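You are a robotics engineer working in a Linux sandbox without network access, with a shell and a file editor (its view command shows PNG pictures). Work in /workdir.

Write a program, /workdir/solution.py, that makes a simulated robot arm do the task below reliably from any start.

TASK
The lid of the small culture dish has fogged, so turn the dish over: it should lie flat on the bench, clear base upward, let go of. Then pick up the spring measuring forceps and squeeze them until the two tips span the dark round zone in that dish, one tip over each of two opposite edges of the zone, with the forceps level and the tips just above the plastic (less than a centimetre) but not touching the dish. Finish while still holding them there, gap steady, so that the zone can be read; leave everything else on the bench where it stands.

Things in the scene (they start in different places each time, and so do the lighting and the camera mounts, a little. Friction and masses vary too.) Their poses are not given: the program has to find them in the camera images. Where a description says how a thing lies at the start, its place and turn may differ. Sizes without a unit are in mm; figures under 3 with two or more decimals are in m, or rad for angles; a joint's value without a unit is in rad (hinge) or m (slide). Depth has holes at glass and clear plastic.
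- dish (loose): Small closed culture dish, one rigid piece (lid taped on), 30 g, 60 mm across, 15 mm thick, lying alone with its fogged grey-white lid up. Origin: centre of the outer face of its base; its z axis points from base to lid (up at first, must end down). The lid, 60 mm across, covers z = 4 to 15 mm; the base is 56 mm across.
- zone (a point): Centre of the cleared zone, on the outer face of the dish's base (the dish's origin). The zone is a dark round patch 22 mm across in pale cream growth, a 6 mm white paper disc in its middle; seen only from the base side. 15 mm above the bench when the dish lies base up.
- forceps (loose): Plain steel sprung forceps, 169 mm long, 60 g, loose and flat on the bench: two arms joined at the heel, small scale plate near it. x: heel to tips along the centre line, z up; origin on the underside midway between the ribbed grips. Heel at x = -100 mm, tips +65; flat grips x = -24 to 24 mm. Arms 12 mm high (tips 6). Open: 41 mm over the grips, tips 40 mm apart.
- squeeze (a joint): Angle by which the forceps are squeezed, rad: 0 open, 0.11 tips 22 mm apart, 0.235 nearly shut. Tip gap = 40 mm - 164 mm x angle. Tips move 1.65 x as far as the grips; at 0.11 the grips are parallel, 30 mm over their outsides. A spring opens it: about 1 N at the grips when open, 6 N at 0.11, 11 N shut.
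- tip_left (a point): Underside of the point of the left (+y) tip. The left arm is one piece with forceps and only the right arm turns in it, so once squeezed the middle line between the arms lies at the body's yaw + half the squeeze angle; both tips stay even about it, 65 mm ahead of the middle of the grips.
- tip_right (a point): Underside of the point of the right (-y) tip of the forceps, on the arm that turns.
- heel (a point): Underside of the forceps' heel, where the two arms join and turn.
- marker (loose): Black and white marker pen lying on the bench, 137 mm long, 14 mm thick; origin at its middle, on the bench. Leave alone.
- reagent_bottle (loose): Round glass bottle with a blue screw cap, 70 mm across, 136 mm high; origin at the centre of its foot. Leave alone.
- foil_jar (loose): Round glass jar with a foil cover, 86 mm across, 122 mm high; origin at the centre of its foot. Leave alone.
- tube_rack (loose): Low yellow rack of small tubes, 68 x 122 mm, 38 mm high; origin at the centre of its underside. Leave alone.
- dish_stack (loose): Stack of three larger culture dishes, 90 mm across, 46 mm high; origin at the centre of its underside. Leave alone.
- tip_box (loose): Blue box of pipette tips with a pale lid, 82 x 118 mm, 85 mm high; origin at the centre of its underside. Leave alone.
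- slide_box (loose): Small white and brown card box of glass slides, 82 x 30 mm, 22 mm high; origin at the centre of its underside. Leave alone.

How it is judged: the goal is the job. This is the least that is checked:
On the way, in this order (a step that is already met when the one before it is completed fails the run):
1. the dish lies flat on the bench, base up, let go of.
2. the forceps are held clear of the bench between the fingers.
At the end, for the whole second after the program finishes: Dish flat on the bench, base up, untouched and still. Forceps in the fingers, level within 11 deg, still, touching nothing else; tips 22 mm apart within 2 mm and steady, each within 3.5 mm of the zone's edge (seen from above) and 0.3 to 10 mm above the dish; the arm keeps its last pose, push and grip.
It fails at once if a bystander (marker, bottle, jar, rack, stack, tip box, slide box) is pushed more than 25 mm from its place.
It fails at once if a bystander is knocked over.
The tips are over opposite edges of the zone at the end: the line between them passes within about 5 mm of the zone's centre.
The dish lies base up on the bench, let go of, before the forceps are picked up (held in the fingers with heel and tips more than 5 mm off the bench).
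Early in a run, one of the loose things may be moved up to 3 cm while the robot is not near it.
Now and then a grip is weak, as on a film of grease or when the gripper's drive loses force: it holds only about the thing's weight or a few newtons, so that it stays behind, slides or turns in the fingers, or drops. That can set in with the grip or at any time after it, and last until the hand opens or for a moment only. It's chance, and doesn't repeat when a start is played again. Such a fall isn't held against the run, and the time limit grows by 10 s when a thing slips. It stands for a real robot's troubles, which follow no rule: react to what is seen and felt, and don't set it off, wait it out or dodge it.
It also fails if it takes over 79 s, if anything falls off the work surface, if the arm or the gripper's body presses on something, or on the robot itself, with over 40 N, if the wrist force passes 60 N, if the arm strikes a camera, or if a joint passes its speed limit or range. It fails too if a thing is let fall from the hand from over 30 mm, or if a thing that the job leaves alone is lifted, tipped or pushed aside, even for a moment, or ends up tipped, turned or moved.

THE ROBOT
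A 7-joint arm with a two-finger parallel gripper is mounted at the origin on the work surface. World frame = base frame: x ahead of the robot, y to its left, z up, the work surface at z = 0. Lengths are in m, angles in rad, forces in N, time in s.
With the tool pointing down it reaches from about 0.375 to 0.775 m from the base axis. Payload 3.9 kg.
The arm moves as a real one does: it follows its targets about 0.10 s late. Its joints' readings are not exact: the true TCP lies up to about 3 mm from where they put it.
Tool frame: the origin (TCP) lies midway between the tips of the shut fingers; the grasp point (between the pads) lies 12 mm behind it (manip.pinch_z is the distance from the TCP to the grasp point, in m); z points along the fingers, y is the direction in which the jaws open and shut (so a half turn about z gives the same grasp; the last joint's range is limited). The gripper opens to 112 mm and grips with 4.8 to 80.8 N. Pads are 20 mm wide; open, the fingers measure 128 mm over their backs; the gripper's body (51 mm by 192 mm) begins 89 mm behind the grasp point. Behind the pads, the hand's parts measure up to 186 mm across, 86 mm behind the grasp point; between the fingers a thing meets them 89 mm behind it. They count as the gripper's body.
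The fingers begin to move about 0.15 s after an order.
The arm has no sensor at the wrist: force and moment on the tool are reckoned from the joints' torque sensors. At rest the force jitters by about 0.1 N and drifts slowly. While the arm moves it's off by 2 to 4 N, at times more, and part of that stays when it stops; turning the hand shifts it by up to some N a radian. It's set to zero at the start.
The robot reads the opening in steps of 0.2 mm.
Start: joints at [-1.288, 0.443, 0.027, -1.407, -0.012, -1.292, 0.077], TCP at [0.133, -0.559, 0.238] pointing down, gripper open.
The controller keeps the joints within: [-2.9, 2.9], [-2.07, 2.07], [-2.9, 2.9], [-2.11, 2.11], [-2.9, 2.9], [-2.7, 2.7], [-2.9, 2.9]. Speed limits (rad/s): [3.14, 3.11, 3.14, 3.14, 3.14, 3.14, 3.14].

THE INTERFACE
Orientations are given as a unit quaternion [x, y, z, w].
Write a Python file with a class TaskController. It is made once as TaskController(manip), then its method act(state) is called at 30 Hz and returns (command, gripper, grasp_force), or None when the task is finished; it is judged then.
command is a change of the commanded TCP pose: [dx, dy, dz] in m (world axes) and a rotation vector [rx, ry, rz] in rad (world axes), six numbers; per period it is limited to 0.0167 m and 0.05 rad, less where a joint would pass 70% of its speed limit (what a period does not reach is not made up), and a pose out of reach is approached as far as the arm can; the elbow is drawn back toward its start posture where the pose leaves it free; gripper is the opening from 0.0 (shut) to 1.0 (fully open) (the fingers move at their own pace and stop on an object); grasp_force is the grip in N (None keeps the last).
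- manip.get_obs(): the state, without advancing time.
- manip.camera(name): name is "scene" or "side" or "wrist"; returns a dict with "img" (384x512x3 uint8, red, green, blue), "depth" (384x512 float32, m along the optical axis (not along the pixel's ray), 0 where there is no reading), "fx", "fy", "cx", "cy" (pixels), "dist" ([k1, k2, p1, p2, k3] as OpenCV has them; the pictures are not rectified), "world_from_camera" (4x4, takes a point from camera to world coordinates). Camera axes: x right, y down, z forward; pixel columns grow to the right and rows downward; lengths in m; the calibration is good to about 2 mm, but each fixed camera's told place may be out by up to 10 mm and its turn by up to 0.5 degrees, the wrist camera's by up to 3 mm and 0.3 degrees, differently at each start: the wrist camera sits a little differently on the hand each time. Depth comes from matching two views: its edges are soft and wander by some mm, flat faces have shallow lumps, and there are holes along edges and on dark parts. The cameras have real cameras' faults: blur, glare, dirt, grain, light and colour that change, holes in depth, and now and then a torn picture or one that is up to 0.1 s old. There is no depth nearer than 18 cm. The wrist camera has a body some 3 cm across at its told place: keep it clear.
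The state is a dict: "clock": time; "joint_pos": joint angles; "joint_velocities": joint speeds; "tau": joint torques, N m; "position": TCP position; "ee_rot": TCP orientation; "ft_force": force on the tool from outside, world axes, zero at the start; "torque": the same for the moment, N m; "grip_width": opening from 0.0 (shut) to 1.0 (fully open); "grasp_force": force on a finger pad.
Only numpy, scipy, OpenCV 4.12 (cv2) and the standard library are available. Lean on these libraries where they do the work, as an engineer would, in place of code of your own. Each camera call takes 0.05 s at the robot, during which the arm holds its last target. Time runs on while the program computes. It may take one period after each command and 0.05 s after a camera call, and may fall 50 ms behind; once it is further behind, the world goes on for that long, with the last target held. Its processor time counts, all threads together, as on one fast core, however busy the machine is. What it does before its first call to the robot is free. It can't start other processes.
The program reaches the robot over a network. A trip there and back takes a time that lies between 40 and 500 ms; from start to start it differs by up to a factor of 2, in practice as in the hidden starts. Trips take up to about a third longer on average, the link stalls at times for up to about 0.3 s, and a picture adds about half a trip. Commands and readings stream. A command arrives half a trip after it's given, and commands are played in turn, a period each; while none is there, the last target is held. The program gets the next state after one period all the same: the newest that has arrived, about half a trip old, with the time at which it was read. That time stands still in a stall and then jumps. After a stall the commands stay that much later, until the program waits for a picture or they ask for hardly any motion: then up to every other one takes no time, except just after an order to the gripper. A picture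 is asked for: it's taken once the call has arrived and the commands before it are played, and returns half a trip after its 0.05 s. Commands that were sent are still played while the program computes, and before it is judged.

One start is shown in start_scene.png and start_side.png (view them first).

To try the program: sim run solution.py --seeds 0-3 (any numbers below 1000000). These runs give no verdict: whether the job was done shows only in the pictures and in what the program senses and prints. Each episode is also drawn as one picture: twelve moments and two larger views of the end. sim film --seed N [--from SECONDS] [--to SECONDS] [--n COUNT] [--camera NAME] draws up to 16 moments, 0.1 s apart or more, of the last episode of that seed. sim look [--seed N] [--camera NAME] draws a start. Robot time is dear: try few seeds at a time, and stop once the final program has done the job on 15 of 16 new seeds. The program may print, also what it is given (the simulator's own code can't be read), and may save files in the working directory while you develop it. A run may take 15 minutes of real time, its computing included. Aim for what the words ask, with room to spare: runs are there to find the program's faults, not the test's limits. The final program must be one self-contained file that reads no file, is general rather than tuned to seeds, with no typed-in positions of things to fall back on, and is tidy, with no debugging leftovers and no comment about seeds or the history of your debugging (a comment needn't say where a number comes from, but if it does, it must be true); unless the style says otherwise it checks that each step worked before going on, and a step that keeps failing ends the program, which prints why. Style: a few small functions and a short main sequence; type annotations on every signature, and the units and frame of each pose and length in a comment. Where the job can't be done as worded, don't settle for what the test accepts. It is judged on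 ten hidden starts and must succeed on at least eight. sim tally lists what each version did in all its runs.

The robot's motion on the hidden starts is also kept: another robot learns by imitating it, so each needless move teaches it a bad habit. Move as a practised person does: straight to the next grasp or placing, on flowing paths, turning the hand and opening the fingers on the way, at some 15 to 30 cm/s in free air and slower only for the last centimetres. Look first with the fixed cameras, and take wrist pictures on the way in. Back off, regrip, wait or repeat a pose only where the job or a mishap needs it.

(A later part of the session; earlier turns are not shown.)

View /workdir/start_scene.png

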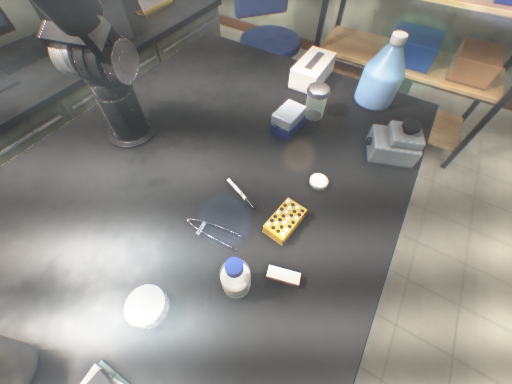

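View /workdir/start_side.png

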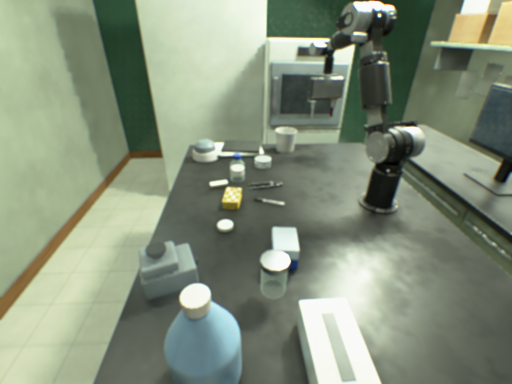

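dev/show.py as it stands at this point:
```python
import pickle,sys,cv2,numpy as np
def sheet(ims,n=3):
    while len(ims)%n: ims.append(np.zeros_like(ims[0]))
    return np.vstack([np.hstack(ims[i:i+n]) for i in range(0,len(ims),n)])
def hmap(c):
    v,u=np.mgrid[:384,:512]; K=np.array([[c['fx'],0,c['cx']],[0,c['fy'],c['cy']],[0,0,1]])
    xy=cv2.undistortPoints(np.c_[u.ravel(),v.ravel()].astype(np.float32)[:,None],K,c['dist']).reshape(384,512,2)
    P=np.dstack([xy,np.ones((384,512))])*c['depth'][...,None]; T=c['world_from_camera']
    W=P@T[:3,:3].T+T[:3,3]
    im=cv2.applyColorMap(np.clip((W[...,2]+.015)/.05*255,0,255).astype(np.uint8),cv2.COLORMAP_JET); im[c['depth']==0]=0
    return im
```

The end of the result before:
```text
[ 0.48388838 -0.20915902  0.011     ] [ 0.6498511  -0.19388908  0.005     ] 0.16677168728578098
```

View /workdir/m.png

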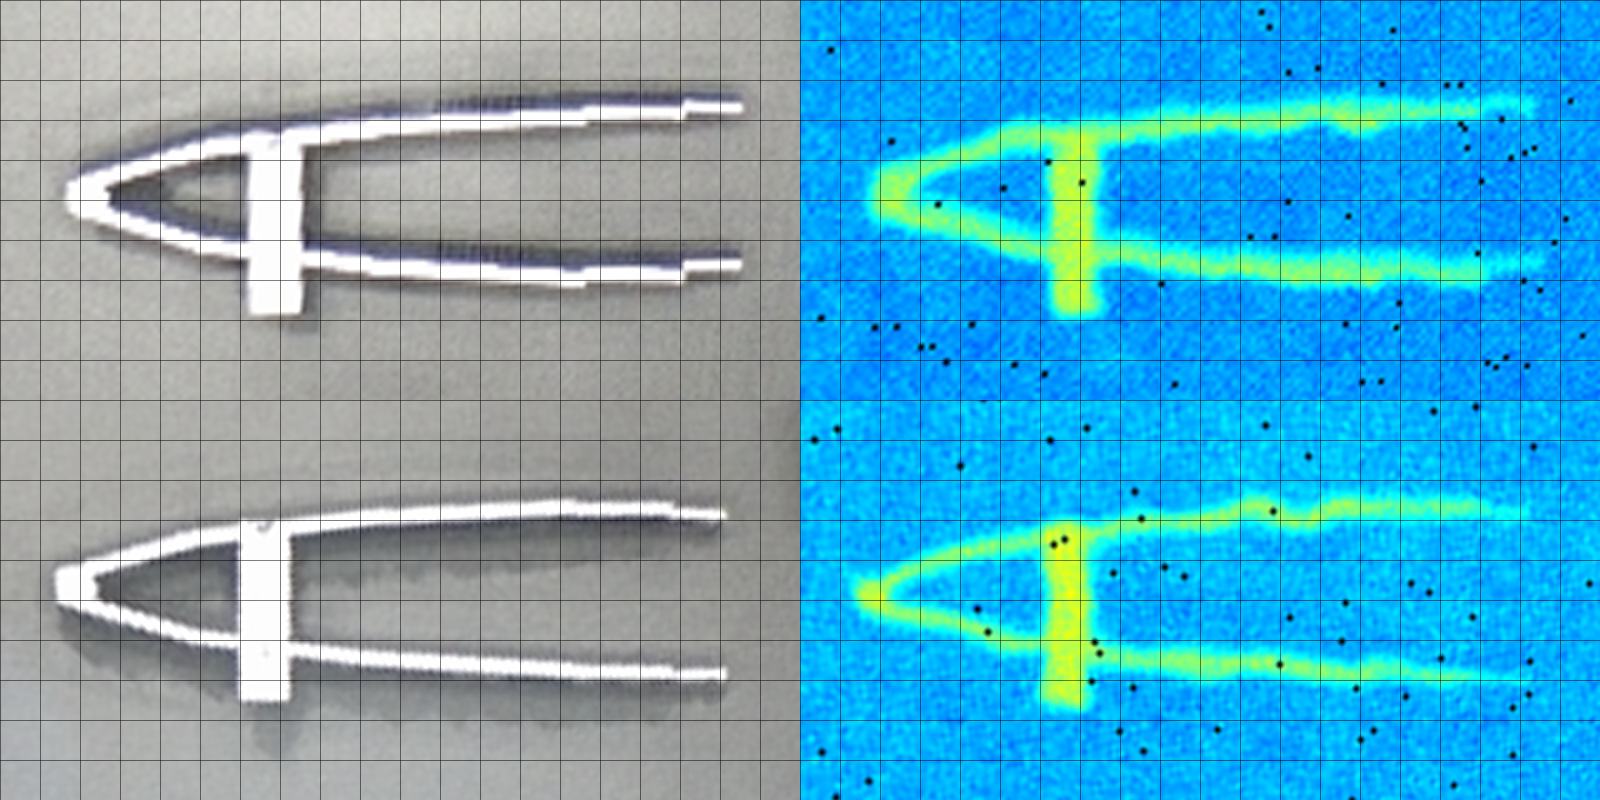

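```bash
cd /workdir; cat > solution.py <<'E'
"""Turn the culture dish over, then span its zone with the spring forceps.

Lengths are in m, angles in rad, forces in N; the frame is the world's unless stated.
"""
from collections.abc import Generator, Iterable
from dataclasses import dataclass
from typing import Any

import cv2
import numpy as np
from scipy import ndimage, optimize
from scipy.spatial.transform import Rotation

Array = np.ndarray
Pose = np.ndarray  # TCP x, y, z (m), the hand's lean as a level rotation vector x, y, its yaw (rad); world
Leg = tuple[Pose, float]  # where to go, and how fast (m/s)
Steps = Generator[tuple[Array, float, float], None, Any]  # yields one command per period

PERIOD = 1 / 30  # s
FAST, SLOW = 0.28, 0.06  # m/s in free air, and next to things
TURN_RATE, LEAN_RATE = 1.35, 0.8  # rad/s
STROKE = 0.112  # m between the open pads
PAD_HALF = 0.010  # m, half a pad's width along tool x
HOME = np.array([-1.288, 0.443, 0.027, -1.407, -0.012, -1.292, 0.077])  # rad
JOINT_LIMITS = np.array([2.9, 2.07, 2.9, 2.11, 2.9, 2.7, 2.9])  # rad
JOINT_AXES = np.array([[0, 0, 1], [0, 1, 0], [0, 0, 1], [0, -1, 0], [0, 0, 1], [0, -1, 0], [0, 0, 1.0]])
# From each joint to the next, the last to the TCP (m, in the frame that the joint turns), fitted to the arm's readings.
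LINKS = np.array([[0, 0, 0.2766], [0, 0.0764, 0], [0, -0.0687, 0.4656], [0, 0, 0],
                  [0, -0.0463, 0.3869], [0, 0, 0], [0, 0, 0.3514]])
# Centre and half sizes (m, tool frame) of boxes around the body, the stem, the wrist and the camera.
HAND_BOXES = np.array([[0, 0, -0.159, 0.026, 0.096, 0.062], [0, 0, -0.27, 0.034, 0.034, 0.05],
                       [0, 0, -0.355, 0.075, 0.075, 0.05], [0.08, 0, -0.19, 0.018, 0.018, 0.018]])
WORKSPACE = np.array([[0.25, -0.5], [0.85, 0.5]])  # m, x and y between which things are looked for

DISH_RADIUS, DISH_HEIGHT = 0.030, 0.015  # m
DISH_OPENING = 0.082  # m
PIVOT = np.array([-0.005, 0, -0.006])  # m, tool frame: where the pads' corners pinch the lid
# Middle line of the forceps' open left arm: x, y and the height of its top (m, forceps frame).
ARM_LINE = np.array([[-100, 2.5, 12], [-72, 12, 12], [-56, 14.5, 12], [-24, 17.3, 12],
                     [24, 20, 12], [50, 20.5, 9], [65, 20, 6]]) / 1000
PLATE_LINE = np.array([[-51.5, 12, 14], [-51.5, -25, 14]]) / 1000  # m, forceps frame
GRIP_X, TIP_X = -0.008, 0.065  # m, forceps frame: where the pads hold, and the tips
FORCEPS_OPENING, SQUEEZED = 0.062, 0.030  # m between the pads
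TIP_HEIGHT = DISH_HEIGHT + 0.005  # m above the bench at the end
MARGIN = 0.03  # m of clearance that a plan aims for


class Failure(Exception):
    """A step cannot be done."""


# ---------------------------------------------------------------- poses and paths

def heading(angle: float) -> Array:
    """Level unit vector at an angle from world x."""
    return np.array([np.cos(angle), np.sin(angle), 0.0])


def wrap(angle: float) -> float:
    return (angle + np.pi) % (2 * np.pi) - np.pi


def rotation(pose: Pose) -> Rotation:
    """World from tool, for one pose or for rows of poses."""
    return (Rotation.from_rotvec(pose[..., [3, 4, 5]] * [1, 1, 0]) * Rotation.from_rotvec(pose[..., [3, 4, 5]] * [0, 0, 1])
            * Rotation.from_rotvec([np.pi, 0, 0]))


def hand_pose(point: Array, toward: float, lean: float, yaw: float, on_tool: Array = np.zeros(3)) -> Pose:
    """Pose that puts `on_tool` (m, tool frame) at `point` (m, world), the fingers leaning `toward` a heading."""
    pose = np.r_[point, lean * np.sin(toward), -lean * np.cos(toward), yaw]
    pose[:3] -= rotation(pose).apply(on_tool)
    return pose


def shifted(pose: Pose, offset: Iterable[float]) -> Pose:
    """The pose moved by an offset (m, world)."""
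    return pose + np.r_[offset, 0, 0, 0]


def raised(pose: Pose, height: float) -> Pose:
    return shifted(pose, [0, 0, height])


def arch(start: Pose, end: Pose, rise: float) -> Array:
    """Poses on a curve that leaves `start` upward and comes down on `end`; `rise` (m) sets its height."""
    top = max(start[2], end[2]) + rise
    u = np.linspace(0, 1, 15)[1:, None]
    poses = start + (end - start) * u * u * (3 - 2 * u)
    poses[:, 2:3] = start[2] * (1 - u) ** 3 + 3 * top * u * (1 - u) + end[2] * u ** 3
    return poses


def trajectory(start: Pose, legs: list[Leg]) -> Array:
    """One pose per period through the legs, with corners, start and stop rounded off."""
    poses = np.array([start] + [pose for pose, _ in legs])
    step = np.diff(poses, axis=0)
    shares = [np.linalg.norm(step[:, :3], axis=1) / [speed for _, speed in legs],
              np.hypot(np.linalg.norm(step[:, 3:5], axis=1) / LEAN_RATE, step[:, 5] / TURN_RATE)]
    times = np.r_[0, np.cumsum(np.max(shares, axis=0) + 1e-6)]
    window = np.hanning(14)
    ticks = np.arange(-len(window), times[-1] / PERIOD + len(window)) * PERIOD
    return np.column_stack([np.convolve(np.interp(ticks, times, column), window / window.sum(), "valid")[2:]
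                            for column in poses.T])


def joint_frames(joints: Array) -> tuple[Array, Array, Array]:
    """For rows of joint angles: the joints' places and the TCP (m, world), the joints' axes, world from tool."""
    turn, places, axes = np.tile(np.eye(3), (len(joints), 1, 1)), [np.zeros((len(joints), 3))], []
    for angles, axis, link in zip(joints.T, JOINT_AXES, LINKS):
        turn = turn @ Rotation.from_rotvec(angles[:, None] * axis).as_matrix()
        axes.append(turn @ axis)
        places.append(places[-1] + turn @ link)
    return np.stack(places, 1), np.stack(axes, 1), turn * [-1, -1, 1]


def reachable(poses: Array) -> Array:
    """Which poses the arm takes with room to its joint limits and its wrist bent."""
    azimuth = np.arctan2(poses[:, 1], poses[:, 0])
    joints = np.tile(HOME, (len(poses), 1))
    joints[:, 0], joints[:, 6] = azimuth, azimuth - poses[:, 5]
    wanted = rotation(poses)
    for share in np.linspace(0.25, 0, 14):
        places, axes, turn = joint_frames(joints)
        error = np.c_[poses[:, :3] - places[:, 7], (wanted * Rotation.from_matrix(turn).inv()).as_rotvec()]
        jacobian = np.concatenate([np.cross(axes, places[:, 7:] - places[:, :7]), axes], axis=2)
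        pull = share * (HOME - joints) * [0, 0, 1, 0, 0, 0, 0]
        rest = error - np.einsum("nji,nj->ni", jacobian, pull)
        step = pull + (jacobian @ np.linalg.solve(jacobian.mT @ jacobian + 1e-4 * np.eye(6), rest[..., None]))[..., 0]
        joints += step / np.maximum(1, np.abs(step).max(axis=1, keepdims=True) / 0.3)
    return ((np.abs(error).max(axis=1) < 0.003) & (np.abs(joints) < JOINT_LIMITS - 0.1).all(axis=1)
            & (joints[:, 3] < -0.6) & (joints[:, 5] < -0.4))


# ---------------------------------------------------------------- pictures

class View:
    """One picture, with each pixel's place (m, world) and its height above the bench (m, NaN if unknown)."""

    def __init__(self, shot: dict[str, Any], offset: Array = np.zeros(3)) -> None:
        """`offset` (m, world) corrects the camera's told place."""
        self.image, self.depth, self.distortion = shot["img"], shot["depth"], shot["dist"]
        self.matrix = np.array([[shot["fx"], 0, shot["cx"]], [0, shot["fy"], shot["cy"]], [0, 0, 1]])
        self.turn, self.eye = shot["world_from_camera"][:3, :3], shot["world_from_camera"][:3, 3] + offset
        rays = cv2.initInverseRectificationMap(self.matrix, self.distortion, None, np.eye(3),
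                                               self.depth.shape[::-1], cv2.CV_32FC2)[0]
        self.rays = np.dstack([rays, np.ones_like(self.depth)]) @ self.turn.T.astype(np.float32)
        self.points = self.eye + self.rays * np.where(self.depth > 0, self.depth, np.nan)[..., None]
        self.plane = bench_plane(self.points[::4, ::4].reshape(-1, 3))
        self.height = (self.points[..., 2] - self.bench(self.points)).astype(np.float32)

    def bench(self, points: Array) -> Array:
        """World z (m) at which this picture shows the bench under the points."""
        return points[..., :2] @ self.plane[:2] + self.plane[2]

    def pixels(self, points: Array) -> Array:
        """Column and row at which points (m, world) show."""
        local = (points - self.eye) @ self.turn
        flat = local[..., :2] / np.maximum(local[..., 2:], 1e-3)
        square = np.minimum((flat ** 2).sum(axis=-1, keepdims=True), 1.5)
        k1, k2, _, _, k3 = self.distortion
        return flat * (1 + square * (k1 + square * (k2 + square * k3))) * self.matrix.diagonal()[:2] + self.matrix[:2, 2]

    def sample(self, layer: Array, places: Array, height: float | Array) -> Array:
        """A per-pixel layer read at a grid of x, y (m, world), `height` (m) above the bench; NaN out of view."""
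        points = np.dstack([places[..., :2], self.bench(places) + height])
        return cv2.remap(layer.astype(np.float32), self.pixels(points).astype(np.float32), None, cv2.INTER_LINEAR,
                         borderValue=np.nan)


def bench_plane(points: Array) -> Array:
    """Coefficients of z = a x + b y + c (m, world) through those of the points that lie on the bench."""
    points = points[(np.abs(points[:, 2]) < 0.03) & (np.abs(points[:, :2] - [0.55, 0]) < [0.4, 0.6]).all(axis=1)]
    if len(points) < 200:
        return np.zeros(3)
    terms, plane = np.c_[points[:, :2], np.ones(len(points))], np.array([0, 0, np.median(points[:, 2])])
    for band in (0.008, 0.004, 0.003):
        near = np.abs(terms @ plane - points[:, 2]) < band
        plane = np.linalg.lstsq(terms[near], points[near, 2])[0]
    return plane


def grid(corners: Array, step: float) -> Array:
    """x, y (m) of a square grid between two corners; x grows along a row."""
    return np.dstack(np.meshgrid(*(np.arange(low, high, step) for low, high in corners.T)))


def around(place: Array, reach: float) -> Array:
    """Corners of the square that reaches so far (m) from a place."""
    return place[:2] + np.array([[-reach], [reach]])


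def find_dish(view: View, corners: Array, step: float) -> tuple[Array, float]:
    """The middle of the dish's footprint (m, world) and how well it matches, up to 1."""
    places = grid(corners, step)
    height = view.sample(view.height, places, DISH_HEIGHT)
    top, bench = np.abs(height - DISH_HEIGHT) < 0.004, height < 0.007
    radius = np.linalg.norm(grid(around(np.zeros(2), round(0.046 / step) * step + 1e-9) + [[0], [1e-6]], step), axis=2)
    inner, outer = radius < DISH_RADIUS - 0.002, (radius > DISH_RADIUS + 0.003) & (radius < 0.046)
    score = sum(cv2.filter2D(layer.astype(np.float32), -1, mask / mask.sum(), borderType=cv2.BORDER_CONSTANT)
                for layer, mask in ((1.0 * top - bench, inner), (0.5 * bench - 2.0 * top, outer))) / 1.5
    best = score > score.max() - 0.02
    best &= np.linalg.norm(places - places.reshape(-1, 2)[score.argmax()], axis=2) < 0.01
    centre = places[best].mean(axis=0)
    return np.r_[centre, view.bench(centre)], float(score.max())


def along(line: Array, count: int) -> Array:
    """Evenly spaced points on a polyline."""
    length = np.r_[0, np.cumsum(np.linalg.norm(np.diff(line, axis=0), axis=1))]
    return np.column_stack([np.interp(np.linspace(0, length[-1], count), length, column) for column in line.T])


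OUTLINE = np.vstack([along(ARM_LINE, 60), along(ARM_LINE * [1, -1, 1], 60), along(PLATE_LINE, 24)])  # m, forceps frame


def placed(points: Array, forceps: Array) -> Array:
    """Points of the forceps' frame in the world (m), for forceps at x, y, z (m, world) and a yaw."""
    return Rotation.from_rotvec([0, 0, forceps[3]]).apply(points) + forceps[:3]


def ridges(view: View, width: float) -> Array:
    """Per pixel, from 0 to 1: how clearly it shows something low and narrow that stands out of the bench."""
    height = np.nan_to_num(view.height)
    tall = cv2.dilate((height > 0.019).astype(np.uint8), np.ones((5, 5))) > 0
    low = np.where(tall, 0, np.clip(height / width, 0, 1)).astype(np.float32)
    return low


def find_forceps(view: View, corners: Array, rise: float) -> tuple[Array, float]:
    """The forceps' x, y, z (m, world) and yaw, and how well they match; `rise` (m) counts as standing out."""
    step, half = 0.003, 38
    places, layer = grid(corners + [[-0.11], [0.11]], step), ridges(view, rise)
    overhead = np.nan_to_num(view.sample(layer, places, 0.009))
    overhead = ndimage.gaussian_filter(overhead, 0.8) - ndimage.gaussian_filter(overhead, 4)
    best = (-np.inf, None)
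    for yaw in np.arange(0, 2 * np.pi, np.pi / 36):
        cells = np.rint(placed(OUTLINE, np.r_[0, 0, 0, yaw])[:, :2] / step).astype(int) + half
        kernel = np.zeros((2 * half + 1, 2 * half + 1), np.float32)
        np.add.at(kernel, (cells[:, 1], cells[:, 0]), 1 / len(cells))
        _, score, _, (column, row) = cv2.minMaxLoc(cv2.matchTemplate(overhead, kernel, cv2.TM_CCORR))
        if score > best[0]:
            best = score, np.r_[places[row + half, column + half], yaw]
    smooth = ndimage.gaussian_filter(layer, 1.5)

    def mismatch(guess: Array) -> float:
        points = placed(OUTLINE, np.r_[guess[:2], view.bench(guess), guess[2]])
        return -ndimage.map_coordinates(smooth, view.pixels(points).T[::-1], order=1).mean()

    simplex = best[1] + np.vstack([np.zeros(3), np.diag([0.002, 0.002, 0.03])])
    x, y, yaw = optimize.minimize(mismatch, best[1], method="Nelder-Mead", options={"initial_simplex": simplex}).x
    return np.array([x, y, view.bench(np.array([x, y])), yaw]), best[0]
E
cat > dev/t1.py <<'E'
import sys;sys.path[:0]=['dev','.']
from show import *
import glob,time
from solution import *
np.set_printoptions(precision=3,suppress=True)
ims=[]
for f in sorted(glob.glob('data/snap*')):
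    p=pickle.load(open(f,'rb'));t=time.process_time();v=View(p['scene']);t1=time.process_time()
    d,s=find_dish(v,WORKSPACE,.003);t2=time.process_time();F,s2=find_forceps(v,WORKSPACE,.005);t3=time.process_time()
    print(d,round(s,2),F,round(s2,2),np.diff([t,t1,t2,t3]), find_dish(View(p['side']),WORKSPACE,.003))
    im=v.image[...,::-1].copy()
    for u in v.pixels(np.vstack([placed(OUTLINE[::4],F),d+[0,0,.015]])): cv2.circle(im,np.rint(u).astype(int),1,(0,0,255),-1)
    ims.append(im[100:330,120:420])
cv2.imwrite('m.png',cv2.resize(sheet(ims,4),None,fx=1.5,fy=1.5))
E
OPENBLAS_NUM_THREADS=1 python3 dev/t1.py
```

View /workdir/m.png

```text
[ 0.459 -0.106 -0.002] 0.78 [0.579 0.277 0.    0.208] 0.25 [0.037 0.014 0.102] (array([ 0.451, -0.111, -0.005]), 0.47632837295532227)
[ 0.537 -0.248 -0.002] 0.91 [ 0.434  0.206 -0.003  5.914] 0.3 [0.04  0.011 0.094] (array([ 0.654, -0.119,  0.007]), 0.4632393419742584)
[0.587 0.248 0.005] 0.75 [ 0.497 -0.196  0.005  6.003] 0.34 [0.033 0.009 0.094] (array([ 0.595,  0.241, -0.007]), 0.592566192150116)
[0.602 0.13  0.001] 0.77 [ 0.572 -0.242 -0.002  5.222] 0.33 [0.033 0.011 0.089] (array([ 0.616,  0.127, -0.009]), 0.45645347237586975)
[ 0.475 -0.076  0.003] 0.83 [0.562 0.122 0.002 5.629] 0.28 [0.032 0.01  0.092] (array([ 0.684, -0.252, -0.003]), 0.4801797866821289)
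[0.665 0.072 0.006] 0.8 [ 0.581 -0.178  0.006  6.024] 0.35 [0.033 0.011 0.096] (array([ 0.693, -0.306,  0.008]), 0.5854457020759583)
[ 0.48  -0.219  0.002] 0.51 [0.518 0.314 0.003 0.727] 0.2 [0.032 0.01  0.094] (array([ 0.675, -0.212, -0.002]), 0.3388932943344116)
[ 0.555  0.253 -0.007] 0.72 [ 0.472 -0.254 -0.004  6.171] 0.34 [0.032 0.01  0.094] (array([ 0.818, -0.439,  0.003]), 0.3121585249900818)
[ 0.603 -0.063  0.006] 0.87 [0.481 0.209 0.007 0.966] 0.29 [0.032 0.009 0.092] (array([ 0.69 , -0.154, -0.016]), 0.4660836458206177)
[0.664 0.236 0.004] 0.78 [ 0.551 -0.185  0.002  0.315] 0.36 [0.031 0.009 0.09 ] (array([ 0.662,  0.233, -0.005]), 0.5284754633903503)
[ 0.525  0.118 -0.001] 0.79 [ 0.604 -0.237 -0.001  5.432] 0.34 [0.031 0.009 0.089] (array([ 0.771, -0.132,  0.002]), 0.5012065768241882)
[ 0.468 -0.084 -0.009] 0.83 [ 0.628  0.12  -0.009  5.56 ] 0.31 [0.032 0.01  0.092] (array([ 0.717, -0.165,  0.007]), 0.4083379805088043)
```

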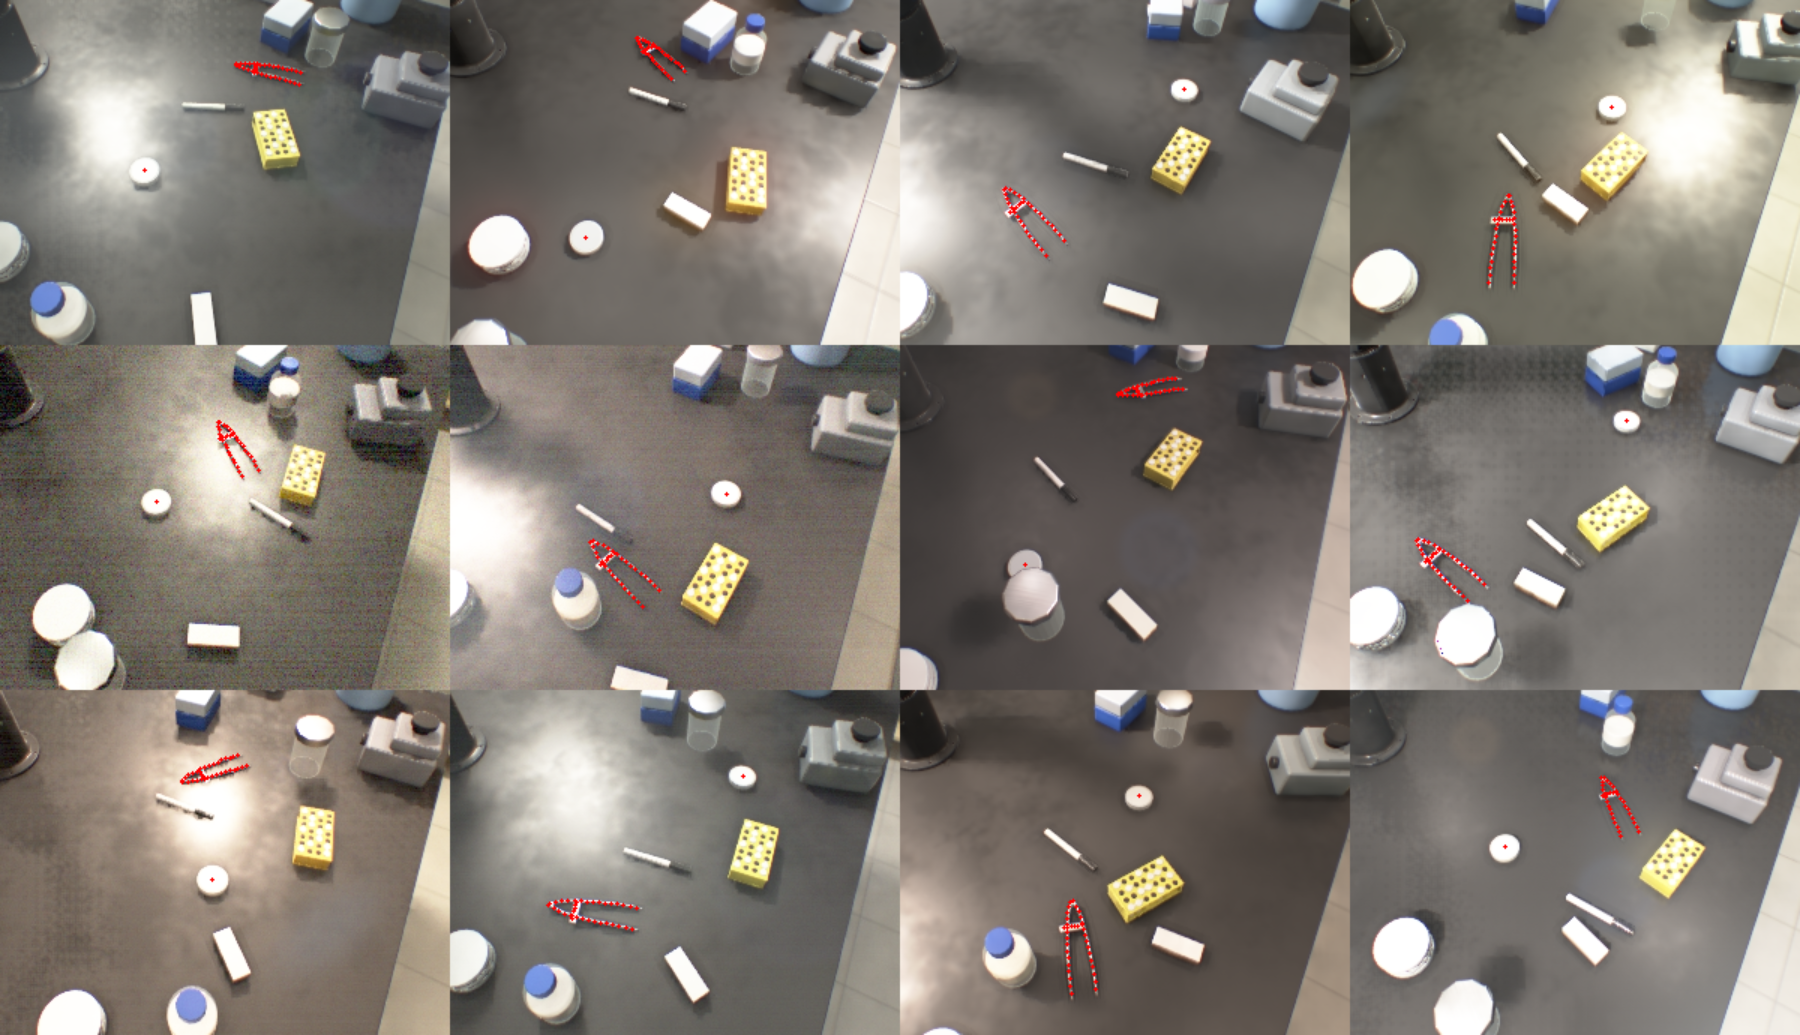

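```bash
cd /workdir; cat >> solution.py <<'E'


# ---------------------------------------------------------------- obstacles and plans

def box_distance(local: Array, boxes: Array) -> Array:
    """Distance (m) from points to the nearest of some boxes (centre, half sizes) in the same frame."""
    squares = [sum(np.maximum(np.abs(local[..., i] - box[i]) - box[3 + i], 0) ** 2 for i in range(3))
               for box in boxes.tolist()]
    return np.sqrt(np.min(squares, axis=0))


def hand_boxes(opening: float) -> Array:
    """Boxes (m, tool frame) around the fingers at an opening (m), then those around the rest of the hand."""
    return np.vstack([[0, 0, -0.05, 0.012, opening / 2 + 0.011, 0.05], HAND_BOXES])


def obstacle_points(view: View, joints: Array) -> Array:
    """Points (m, world, z above the bench) on all that stands on the bench, without the robot."""
    cell, low, shape = 0.007, np.array([0.15, -0.8]), (130, 230)
    height = cv2.medianBlur(np.nan_to_num(view.height), 3)
    depth = np.where(view.depth > 0, view.depth, ndimage.maximum_filter(view.depth, 3))
    sharp = ndimage.maximum_filter(depth, 3) - depth < 0.012
    sharp |= depth - ndimage.minimum_filter(np.where(depth > 0, depth, 9), 3) < 0.012
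    standing = ndimage.binary_opening(sharp & (height > 0.0045) & (height < 0.35) & (view.depth > 0), np.ones((2, 2)))
    points = np.c_[view.points[standing][:, :2], np.maximum(height[standing], 0.015)]
    places, _, turn = (part[0] for part in joint_frames(joints[None]))
    on_robot = box_distance((points - places[7]) @ turn, hand_boxes(STROKE)) < 0.025
    on_robot |= np.min([np.linalg.norm(points - spot, axis=1) for spot in along(places[:7], 20)], axis=0) < 0.13
    cells = np.rint((points[:, :2] - low) / cell).astype(int)
    keep = ~on_robot & ((cells >= 0) & (cells < shape)).all(axis=1)
    tops = np.zeros(shape)
    np.maximum.at(tops, tuple(cells[keep].T), points[keep, 2])
    glass = ndimage.maximum_filter(np.where(tops > 0.129, 0.105, 0), 5)  # the bottle's shoulder gives no depth
    tops = np.maximum(tops, glass)
    levels = tops[..., None] - np.arange(0, 0.35, 0.014)
    i, j, k = np.nonzero((levels > 0) & (levels >= ndimage.minimum_filter(tops, 3)[..., None]))
    return np.c_[low + cell * np.c_[i, j], levels[i, j, k]]


def without(obstacles: Array, outline: Array, reach: float) -> Array:
    """The obstacles less the low ones within reach (m) of an outline (m, world), seen from above."""
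    distance = KDTree(outline[:, :2]).query(obstacles[:, :2], distance_upper_bound=reach)[0]
    return obstacles[np.isinf(distance) | (obstacles[:, 2] > 0.021)]


def clearance(obstacles: Array, poses: Array, opening: float, load: Array | None = None) -> Array:
    """Per pose, the room (m) around the hand and its load (a box in the tool frame of the upright hand)."""
    room = np.full(len(poses), 2 * MARGIN)
    tree = KDTree(obstacles)
    parts = [(poses, hand_boxes(opening))] + ([] if load is None else [(poses * [1, 1, 1, 0, 0, 1], load[None])])
    for frames, boxes in parts:
        turns = rotation(frames).as_matrix()
        for box in boxes:
            centres = frames[:, :3] + turns @ box[:3]
            pairs = KDTree(centres).sparse_distance_matrix(tree, np.linalg.norm(box[3:]) + MARGIN, output_type="ndarray")
            local = np.einsum("ni,nij->nj", obstacles[pairs["j"]] - frames[pairs["i"], :3], turns[pairs["i"]])
            np.minimum.at(room, pairs["i"], box_distance(local, box[None]))
    upward = rotation(poses).as_matrix()[:, 2]
    over_bench = poses[:, 2:3] + upward @ HAND_BOXES[:, :3].T - np.abs(upward) @ HAND_BOXES[:, 3:].T
    return np.minimum(np.minimum(room, MARGIN), over_bench.min(axis=1) + 0.008)


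def choose(options: Array, costs: Array, obstacles: Array, opening: float, load: Array | None, what: str) -> int:
    """Index of the best option, a row of poses each: within reach, with room around it, and cheap."""
    best, least = None, np.inf
    for batch in np.array_split(np.argsort(costs), len(costs) // 24 + 1):
        batch = batch[costs[batch] < least]
        if len(batch) == 0:
            break
        room = clearance(obstacles, options[batch].reshape(-1, 6), opening, load).reshape(len(batch), -1).min(axis=1)
        totals = costs[batch] + 8 * (1 - room / MARGIN) ** 2
        hopeful = (room > 0.004) & (totals < least)
        if hopeful.any():
            batch, totals = batch[hopeful], totals[hopeful]
            totals[~reachable(options[batch].reshape(-1, 6)).reshape(len(batch), -1).all(axis=1)] = np.inf
            if totals.min() < least:
                best, least = batch[totals.argmin()], totals.min()
    if best is None:
        raise Failure(f"no room or reach to {what}")
    return best


def route(obstacles: Array, start: Pose, end: Pose, opening: float, load: Array | None = None,
          lowest: float = 0.0) -> list[Leg]:
    """The lowest arch from start to end, rising by at least `lowest` (m), that keeps clear of things."""
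    arches = np.array([arch(start, end, lowest + rise) for rise in np.arange(0, 0.23, 0.02)])
    room = clearance(obstacles, arches.reshape(-1, 6), opening, load).reshape(len(arches), -1)[:, :-1]
    shortfall = (MARGIN - room).sum(axis=1) + 4 * (MARGIN - room.min(axis=1))
    return [(pose, FAST) for pose in arches[np.argmin(shortfall + 0.004 * np.arange(len(arches)))]]


def azimuth(place: Array) -> float:
    return float(np.arctan2(place[1], place[0]))


def dish_grasp(dish: Array, toward: float, lean: float) -> Array:
    """Poses above the dish and at it: the pads' low corners pinch it, the camera is on the upper side."""
    grasp = hand_pose(dish + 0.003 * heading(toward) + [0, 0, 0.0035], toward, lean, toward, np.array([-PAD_HALF, 0, 0]))
    return np.array([shifted(grasp, [0, 0, 0.07] - 0.02 * heading(toward)), raised(grasp, 0.03), grasp])


def plan_dish_grasp(obstacles: Array, dish: Array, yaw: float) -> tuple[float, float]:
    """Heading and lean for picking the dish up; `yaw` is the hand's present one."""
    choices = [(azimuth(dish) + turn, lean) for turn in np.radians(np.r_[-140:141:10]) for lean in np.radians([60, 52, 45])]
    costs = np.array([0.15 * abs(toward - yaw) + 0.5 * abs(abs(toward - azimuth(dish)) - 1.4) + 3 * (np.radians(60) - lean)
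                      for toward, lean in choices])
    options = np.array([dish_grasp(dish, *choice) for choice in choices])
    return choices[choose(options, costs, obstacles, DISH_OPENING, None, "pick up the dish")]


def laying(place: Array, toward: float, yaw: float) -> Array:
    """Poses that set the rolled dish's rim on the bench and draw it flat, to end at `place` (m, world)."""
    stages = [(0.044, 0.040, 60), (0.030, 0.031, 57), (0.015, 0.024, 35), (0.004, 0.017, 5), (0, 0.010, 0)]
    return np.array([hand_pose(place + ahead * heading(toward) + [0, 0, height], toward, np.radians(lean), yaw, PIVOT)
                     for ahead, height, lean in stages])


DISH_LOAD = np.array([0, 0, -0.006, 0.036, 0.036, 0.034])
FORCEPS_LOAD = np.array([-0.011, 0, 0, 0.087, 0.03, 0.008])


def plan_laying(obstacles: Array, dish: Array, toward: float) -> Array:
    """Poses that lay the dish down nearby, the hand half a turn on from a grasp made `toward` a heading."""
    half_turn = np.pi * np.sign(azimuth(dish) - toward)
    offsets = np.c_[grid(around(np.zeros(2), 0.21), 0.035).reshape(-1, 2), np.zeros(144)]
    choices = [(dish + offset, toward + turn) for offset in offsets for turn in (0, -0.45, 0.45)
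               if 0.47 < np.linalg.norm(dish + offset) < 0.68]
    options = np.array([laying(np.zeros(3), toward + turn, toward + turn + half_turn) for turn in (0, -0.45, 0.45)])
    options = np.array([shifted(options[i % 3], place) for i, (place, _) in enumerate(choices)])
    room = KDTree(obstacles[:, :2]).query([place[:2] for place, _ in choices])[0]
    costs = np.array([4 * np.linalg.norm(place - dish) + 0.4 * abs(lay - toward) for place, lay in choices])
    costs += 20 * np.maximum(0.085 - room, 0)
    return options[choose(options, costs, obstacles, DISH_OPENING, DISH_LOAD, "lay the dish down")]


def forceps_grasp(forceps: Array, lean: float) -> Array:
    """Poses above the forceps and at their grips, the camera on the side of the tips."""
    yaw = azimuth(forceps) + wrap(forceps[3] - azimuth(forceps))
    point = placed(np.array([GRIP_X, 0, 0.0025 + PAD_HALF * abs(np.sin(lean))]), forceps)
    grasp = hand_pose(point, yaw, lean, yaw)
    return np.array([raised(grasp, 0.07), raised(grasp, 0.03), grasp])


def plan_forceps_lean(obstacles: Array, forceps: Array) -> float:
    """How far the hand leans along the forceps to stay clear of tall neighbours."""
    leans = np.radians(np.r_[-40:51:10])
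    options = np.array([forceps_grasp(forceps, lean) for lean in leans])
    return leans[choose(options, np.abs(leans) + np.maximum(-leans, 0), obstacles, FORCEPS_OPENING, None, "pick up the forceps")]


def plan_spanning(obstacles: Array, zone: Array, grasp: Pose, lean: float) -> Pose:
    """Pose that holds the tips over the zone (m, world), turned little from the grasp."""
    yaws = grasp[5] + np.radians(np.r_[-150:151:10])
    height = TIP_HEIGHT - DISH_HEIGHT + 0.0025 + PAD_HALF * abs(np.sin(lean))
    poses = [hand_pose(zone - (TIP_X - GRIP_X) * heading(yaw) + [0, 0, height], yaw, lean, yaw) for yaw in yaws]
    options = np.array([[raised(pose, 0.04), pose] for pose in poses])
    return poses[choose(options, 0.5 * np.abs(yaws - grasp[5]), obstacles, SQUEEZED, FORCEPS_LOAD, "span the zone")]


# ---------------------------------------------------------------- the robot

class TaskController:
    def __init__(self, manip: Any) -> None:
        self.manip, self.steps = manip, self.main()
        self.state: dict[str, Any] = {}
        self.pose = np.zeros(6)  # as commanded
        self.opening, self.force = STROKE, 15.0  # m, N, as commanded

    def act(self, state: dict[str, Any]) -> tuple[Array, float, float] | None:
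        self.state = state
        try:
            return next(self.steps, None)
        except Failure as failure:
            print(f"Giving up: {failure}")
            return None

    def command(self, pose: Pose) -> tuple[Array, float, float]:
        change = np.r_[pose[:3] - self.pose[:3], (rotation(pose) * rotation(self.pose).inv()).as_rotvec()]
        self.pose = pose
        return change, self.opening / STROKE, self.force

    def move(self, legs: list[Leg]) -> Steps:
        for pose in trajectory(self.pose, legs):
            yield self.command(pose)

    def hold(self, seconds: float) -> Steps:
        for _ in range(round(seconds / PERIOD)):
            yield self.command(self.pose)

    def look(self, camera: str) -> View:
        shot = self.manip.camera(camera)
        self.state = self.manip.get_obs()
        return View(shot)

    def main(self) -> Steps:
        ahead = Rotation.from_quat(self.state["ee_rot"]).apply([1, 0, 0])
        self.pose = np.r_[self.state["position"], 0, 0, azimuth(ahead)]
        view = self.look("scene")
        obstacles = obstacle_points(view, self.state["joint_pos"])
        dish, _ = find_dish(view, WORKSPACE, 0.003)
        forceps, _ = find_forceps(view, WORKSPACE, 0.005)
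        dish[2] = forceps[2] = 0
        rest = without(obstacles, dish[None], 0.045)
        others = np.vstack([rest, placed(OUTLINE, forceps)])
        toward, lean = plan_dish_grasp(others, dish, self.pose[5])
        self.opening = DISH_OPENING
        yield from self.move(route(obstacles, self.pose, dish_grasp(dish, toward, lean)[0], STROKE))
        yield from self.hold(0.15)
        seen, score = find_dish(self.look("wrist"), around(dish, 0.1), 0.001)
        self.look("scene")
        print("dish", dish, seen, score, toward, lean)
        _, near, grasp = dish_grasp(seen, toward, lean)
        lay = plan_laying(others, np.r_[dish[:2], seen[2]], toward)
        roll = route(others, grasp, lay[0], 0.06, DISH_LOAD, 0.04)
        yield from self.move([(near, 0.15), (grasp, SLOW)])
        self.look("wrist")
        self.opening = 0.0
        yield from self.hold(0.6)
        print("width", self.state["grip_width"] * STROKE, self.state["grasp_force"])
        yield from self.move(roll)
        self.look("wrist")
        self.force = 5.0
        yield from self.move([(pose, SLOW) for pose in lay[1:]])
        yield from self.hold(0.15)
        self.look("wrist")
        print("width", self.state["grip_width"] * STROKE, self.state["grasp_force"])
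        self.opening = DISH_OPENING
        yield from self.hold(0.4)
        yield from self.move([(raised(self.pose, 0.07), 0.2)])
        yield from self.hold(0.15)
        seen, score = find_dish(self.look("wrist"), around(lay[-1], 0.1), 0.001)
        self.look("scene")
        print("dish", lay[-1], seen, score)
        others = without(rest, placed(OUTLINE, forceps), 0.012)
        lean = plan_forceps_lean(others, forceps)
        self.opening = FORCEPS_OPENING
        yield from self.move(route(rest, self.pose, forceps_grasp(forceps, lean)[0], DISH_OPENING))
        yield from self.hold(0.15)
        found, score = find_forceps(self.look("wrist"), around(forceps, 0.05), 0.008)
        print("forceps", forceps, found, score, lean)
        _, near, grasp = forceps_grasp(found, lean)
        span = plan_spanning(others, seen + [0, 0, DISH_HEIGHT], grasp, lean)
        carry = route(others, grasp, raised(span, 0.02), SQUEEZED, FORCEPS_LOAD, 0.02)
        yield from self.move([(near, 0.15), (grasp, SLOW)])
        self.look("wrist")
        self.opening, self.force = SQUEEZED, 30.0
        yield from self.hold(0.7)
        self.look("wrist")
        print("width", self.state["grip_width"] * STROKE, self.state["grasp_force"])
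        yield from self.move(carry)
        yield from self.hold(0.15)
        self.look("wrist")
        yield from self.move([(span, SLOW)])
        yield from self.hold(0.3)
        self.look("wrist")
        print("width", self.state["grip_width"] * STROKE, self.state["grasp_force"])
E
sed -i 's/^from scipy.spatial.transform/from scipy.spatial import KDTree\n&/' solution.py
cat > dev/tail.py <<'E'


_Base = TaskController
class _Rec:
    def __init__(s, m): s.m = m; s.pics = []; s.pinch_z = m.pinch_z
    def get_obs(s): return s.m.get_obs()
    def camera(s, n):
        c = s.m.camera(n); s.pics.append((n, c, s.m.get_obs())); return c
class TaskController(_Base):
    def __init__(s, m):
        np.set_printoptions(precision=4, suppress=True, linewidth=200)
        super().__init__(_Rec(m)); s.log = []
    def act(s, st):
        import pickle, time, traceback
        try: c = super().act(st)
        except Exception: print(traceback.format_exc()); c = None
        s.log.append((st, c, s.pose.copy()))
        if c is None:
            name = f'/workdir/data/run_{time.time_ns() // 1000000 % 10**9}.pkl'
            pickle.dump((s.log, s.manip.pics), open(name, 'wb')); print(name)
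        return c
E
cat > dev/t2.py <<'E'
import sys;sys.path[:0]=['dev','.']
from show import *
import glob,time
from solution import *
np.set_printoptions(precision=3,suppress=True)
ims=[]
for f in sorted(glob.glob('data/snap*')):
    p=pickle.load(open(f,'rb'));v=View(p['scene'])
    d,s=find_dish(v,WORKSPACE,.003);F,s2=find_forceps(v,WORKSPACE,.005);d[2]=F[2]=0
    T=[time.process_time()];tk=lambda:T.append(time.process_time())
    ob=obstacle_points(v,HOME);tk()
    rest=without(ob,d[None],.045);o=np.vstack([rest,placed(OUTLINE,F)])
    to,le=plan_dish_grasp(o,d,-1.337);tk();g=dish_grasp(d,to,le)
    r=route(ob,np.r_[.133,-.559,.238,0,0,-1.337],g[0],STROKE);tk()
    lay=plan_laying(o,d,to);tk();roll=route(o,g[2],lay[0],.06,DISH_LOAD,.04);tk()
    o2=without(rest,placed(OUTLINE,F),.012);fl=plan_forceps_lean(o2,F);tk();fg=forceps_grasp(F,fl)
    z=lay[-1,:3]*[1,1,0]+[0,0,.015];sp=plan_spanning(o2,z,fg[2],fl);tk();ca=route(o2,fg[2],raised(sp,.02),SQUEEZED,FORCEPS_LOAD,.02)
    A=lambda r:np.array([p for p,_ in r]);mm=lambda x:round(x.min()*1000)
    print(len(ob),'pick',round(np.degrees(to-azimuth(d))),round(np.degrees(le)),mm(clearance(o,g,DISH_OPENING)),'lay',(lay[-1,:2]-d[:2]),mm(clearance(o,lay,DISH_OPENING,DISH_LOAD)),'roll',A(roll)[:,2].max().round(3),mm(clearance(o,A(roll),.06,DISH_LOAD)),reachable(A(roll)).all(),reachable(A(r)).all(),
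      'F',round(np.degrees(fl)),mm(clearance(o2,fg,FORCEPS_OPENING)),'span',round(np.degrees(sp[5]-fg[2,5])),mm(clearance(o2,sp[None],SQUEEZED,FORCEPS_LOAD)),A(ca)[:,2].max().round(3),mm(clearance(o2,A(ca),SQUEEZED,FORCEPS_LOAD)),np.diff(T).round(2))
    im=np.zeros((560,400,3),np.uint8);px=lambda p:(int((p[0]-.15)*450),int((.65-p[1])*450))
    for q in ob[np.argsort(ob[:,2])]: cv2.circle(im,px(q),1,cv2.applyColorMap(np.uint8([[min(255,40+q[2]*1400)]]),cv2.COLORMAP_JET)[0,0].tolist(),-1)
    for pose,col in((g[2],(255,255,255)),(lay[0],(0,255,255)),(fg[2],(255,0,255)),(sp,(0,255,0))):
        for b in hand_boxes(.06)[[0,1,4]]:
            c=np.array([[i,j,k] for i in(-1,1) for j in(-1,1) for k in(-1,1)])*b[3:]+b[:3]
            cv2.polylines(im,[cv2.convexHull(np.array([px(q) for q in rotation(pose).apply(c)+pose[:3]]))],True,col)
    ims.append(im)
cv2.imwrite('m.png',sheet(ims[:12],4))
E
OPENBLAS_NUM_THREADS=1 python3 dev/t2.py
```

View /workdir/m.png

```text
Traceback (most recent call last):
  File "/workdir/dev/t2.py", line 16, in <module>
    o2=without(rest,placed(OUTLINE,F),.012);fl=plan_forceps_lean(o2,F);tk();fg=forceps_grasp(F,fl)
                                               ~~~~~~~~~~~~~~~~~^^^^^^
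  File "/workdir/solution.py", line 401, in plan_forceps_lean
    return leans[choose(options, np.abs(leans) + np.maximum(-leans, 0), obstacles, FORCEPS_OPENING, None, "pick up the forceps")]
                 ~~~~~~^^^^^^^^^^^^^^^^^^^^^^^^^^^^^^^^^^^^^^^^^^^^^^^^^^^^^^^^^^^^^^^^^^^^^^^^^^^^^^^^^^^^^^^^^^^^^^^^^^^^^^^^^
  File "/workdir/solution.py", line 332, in choose
    raise Failure(f"no room or reach to {what}")
solution.Failure: no room or reach to pick up the forceps
```

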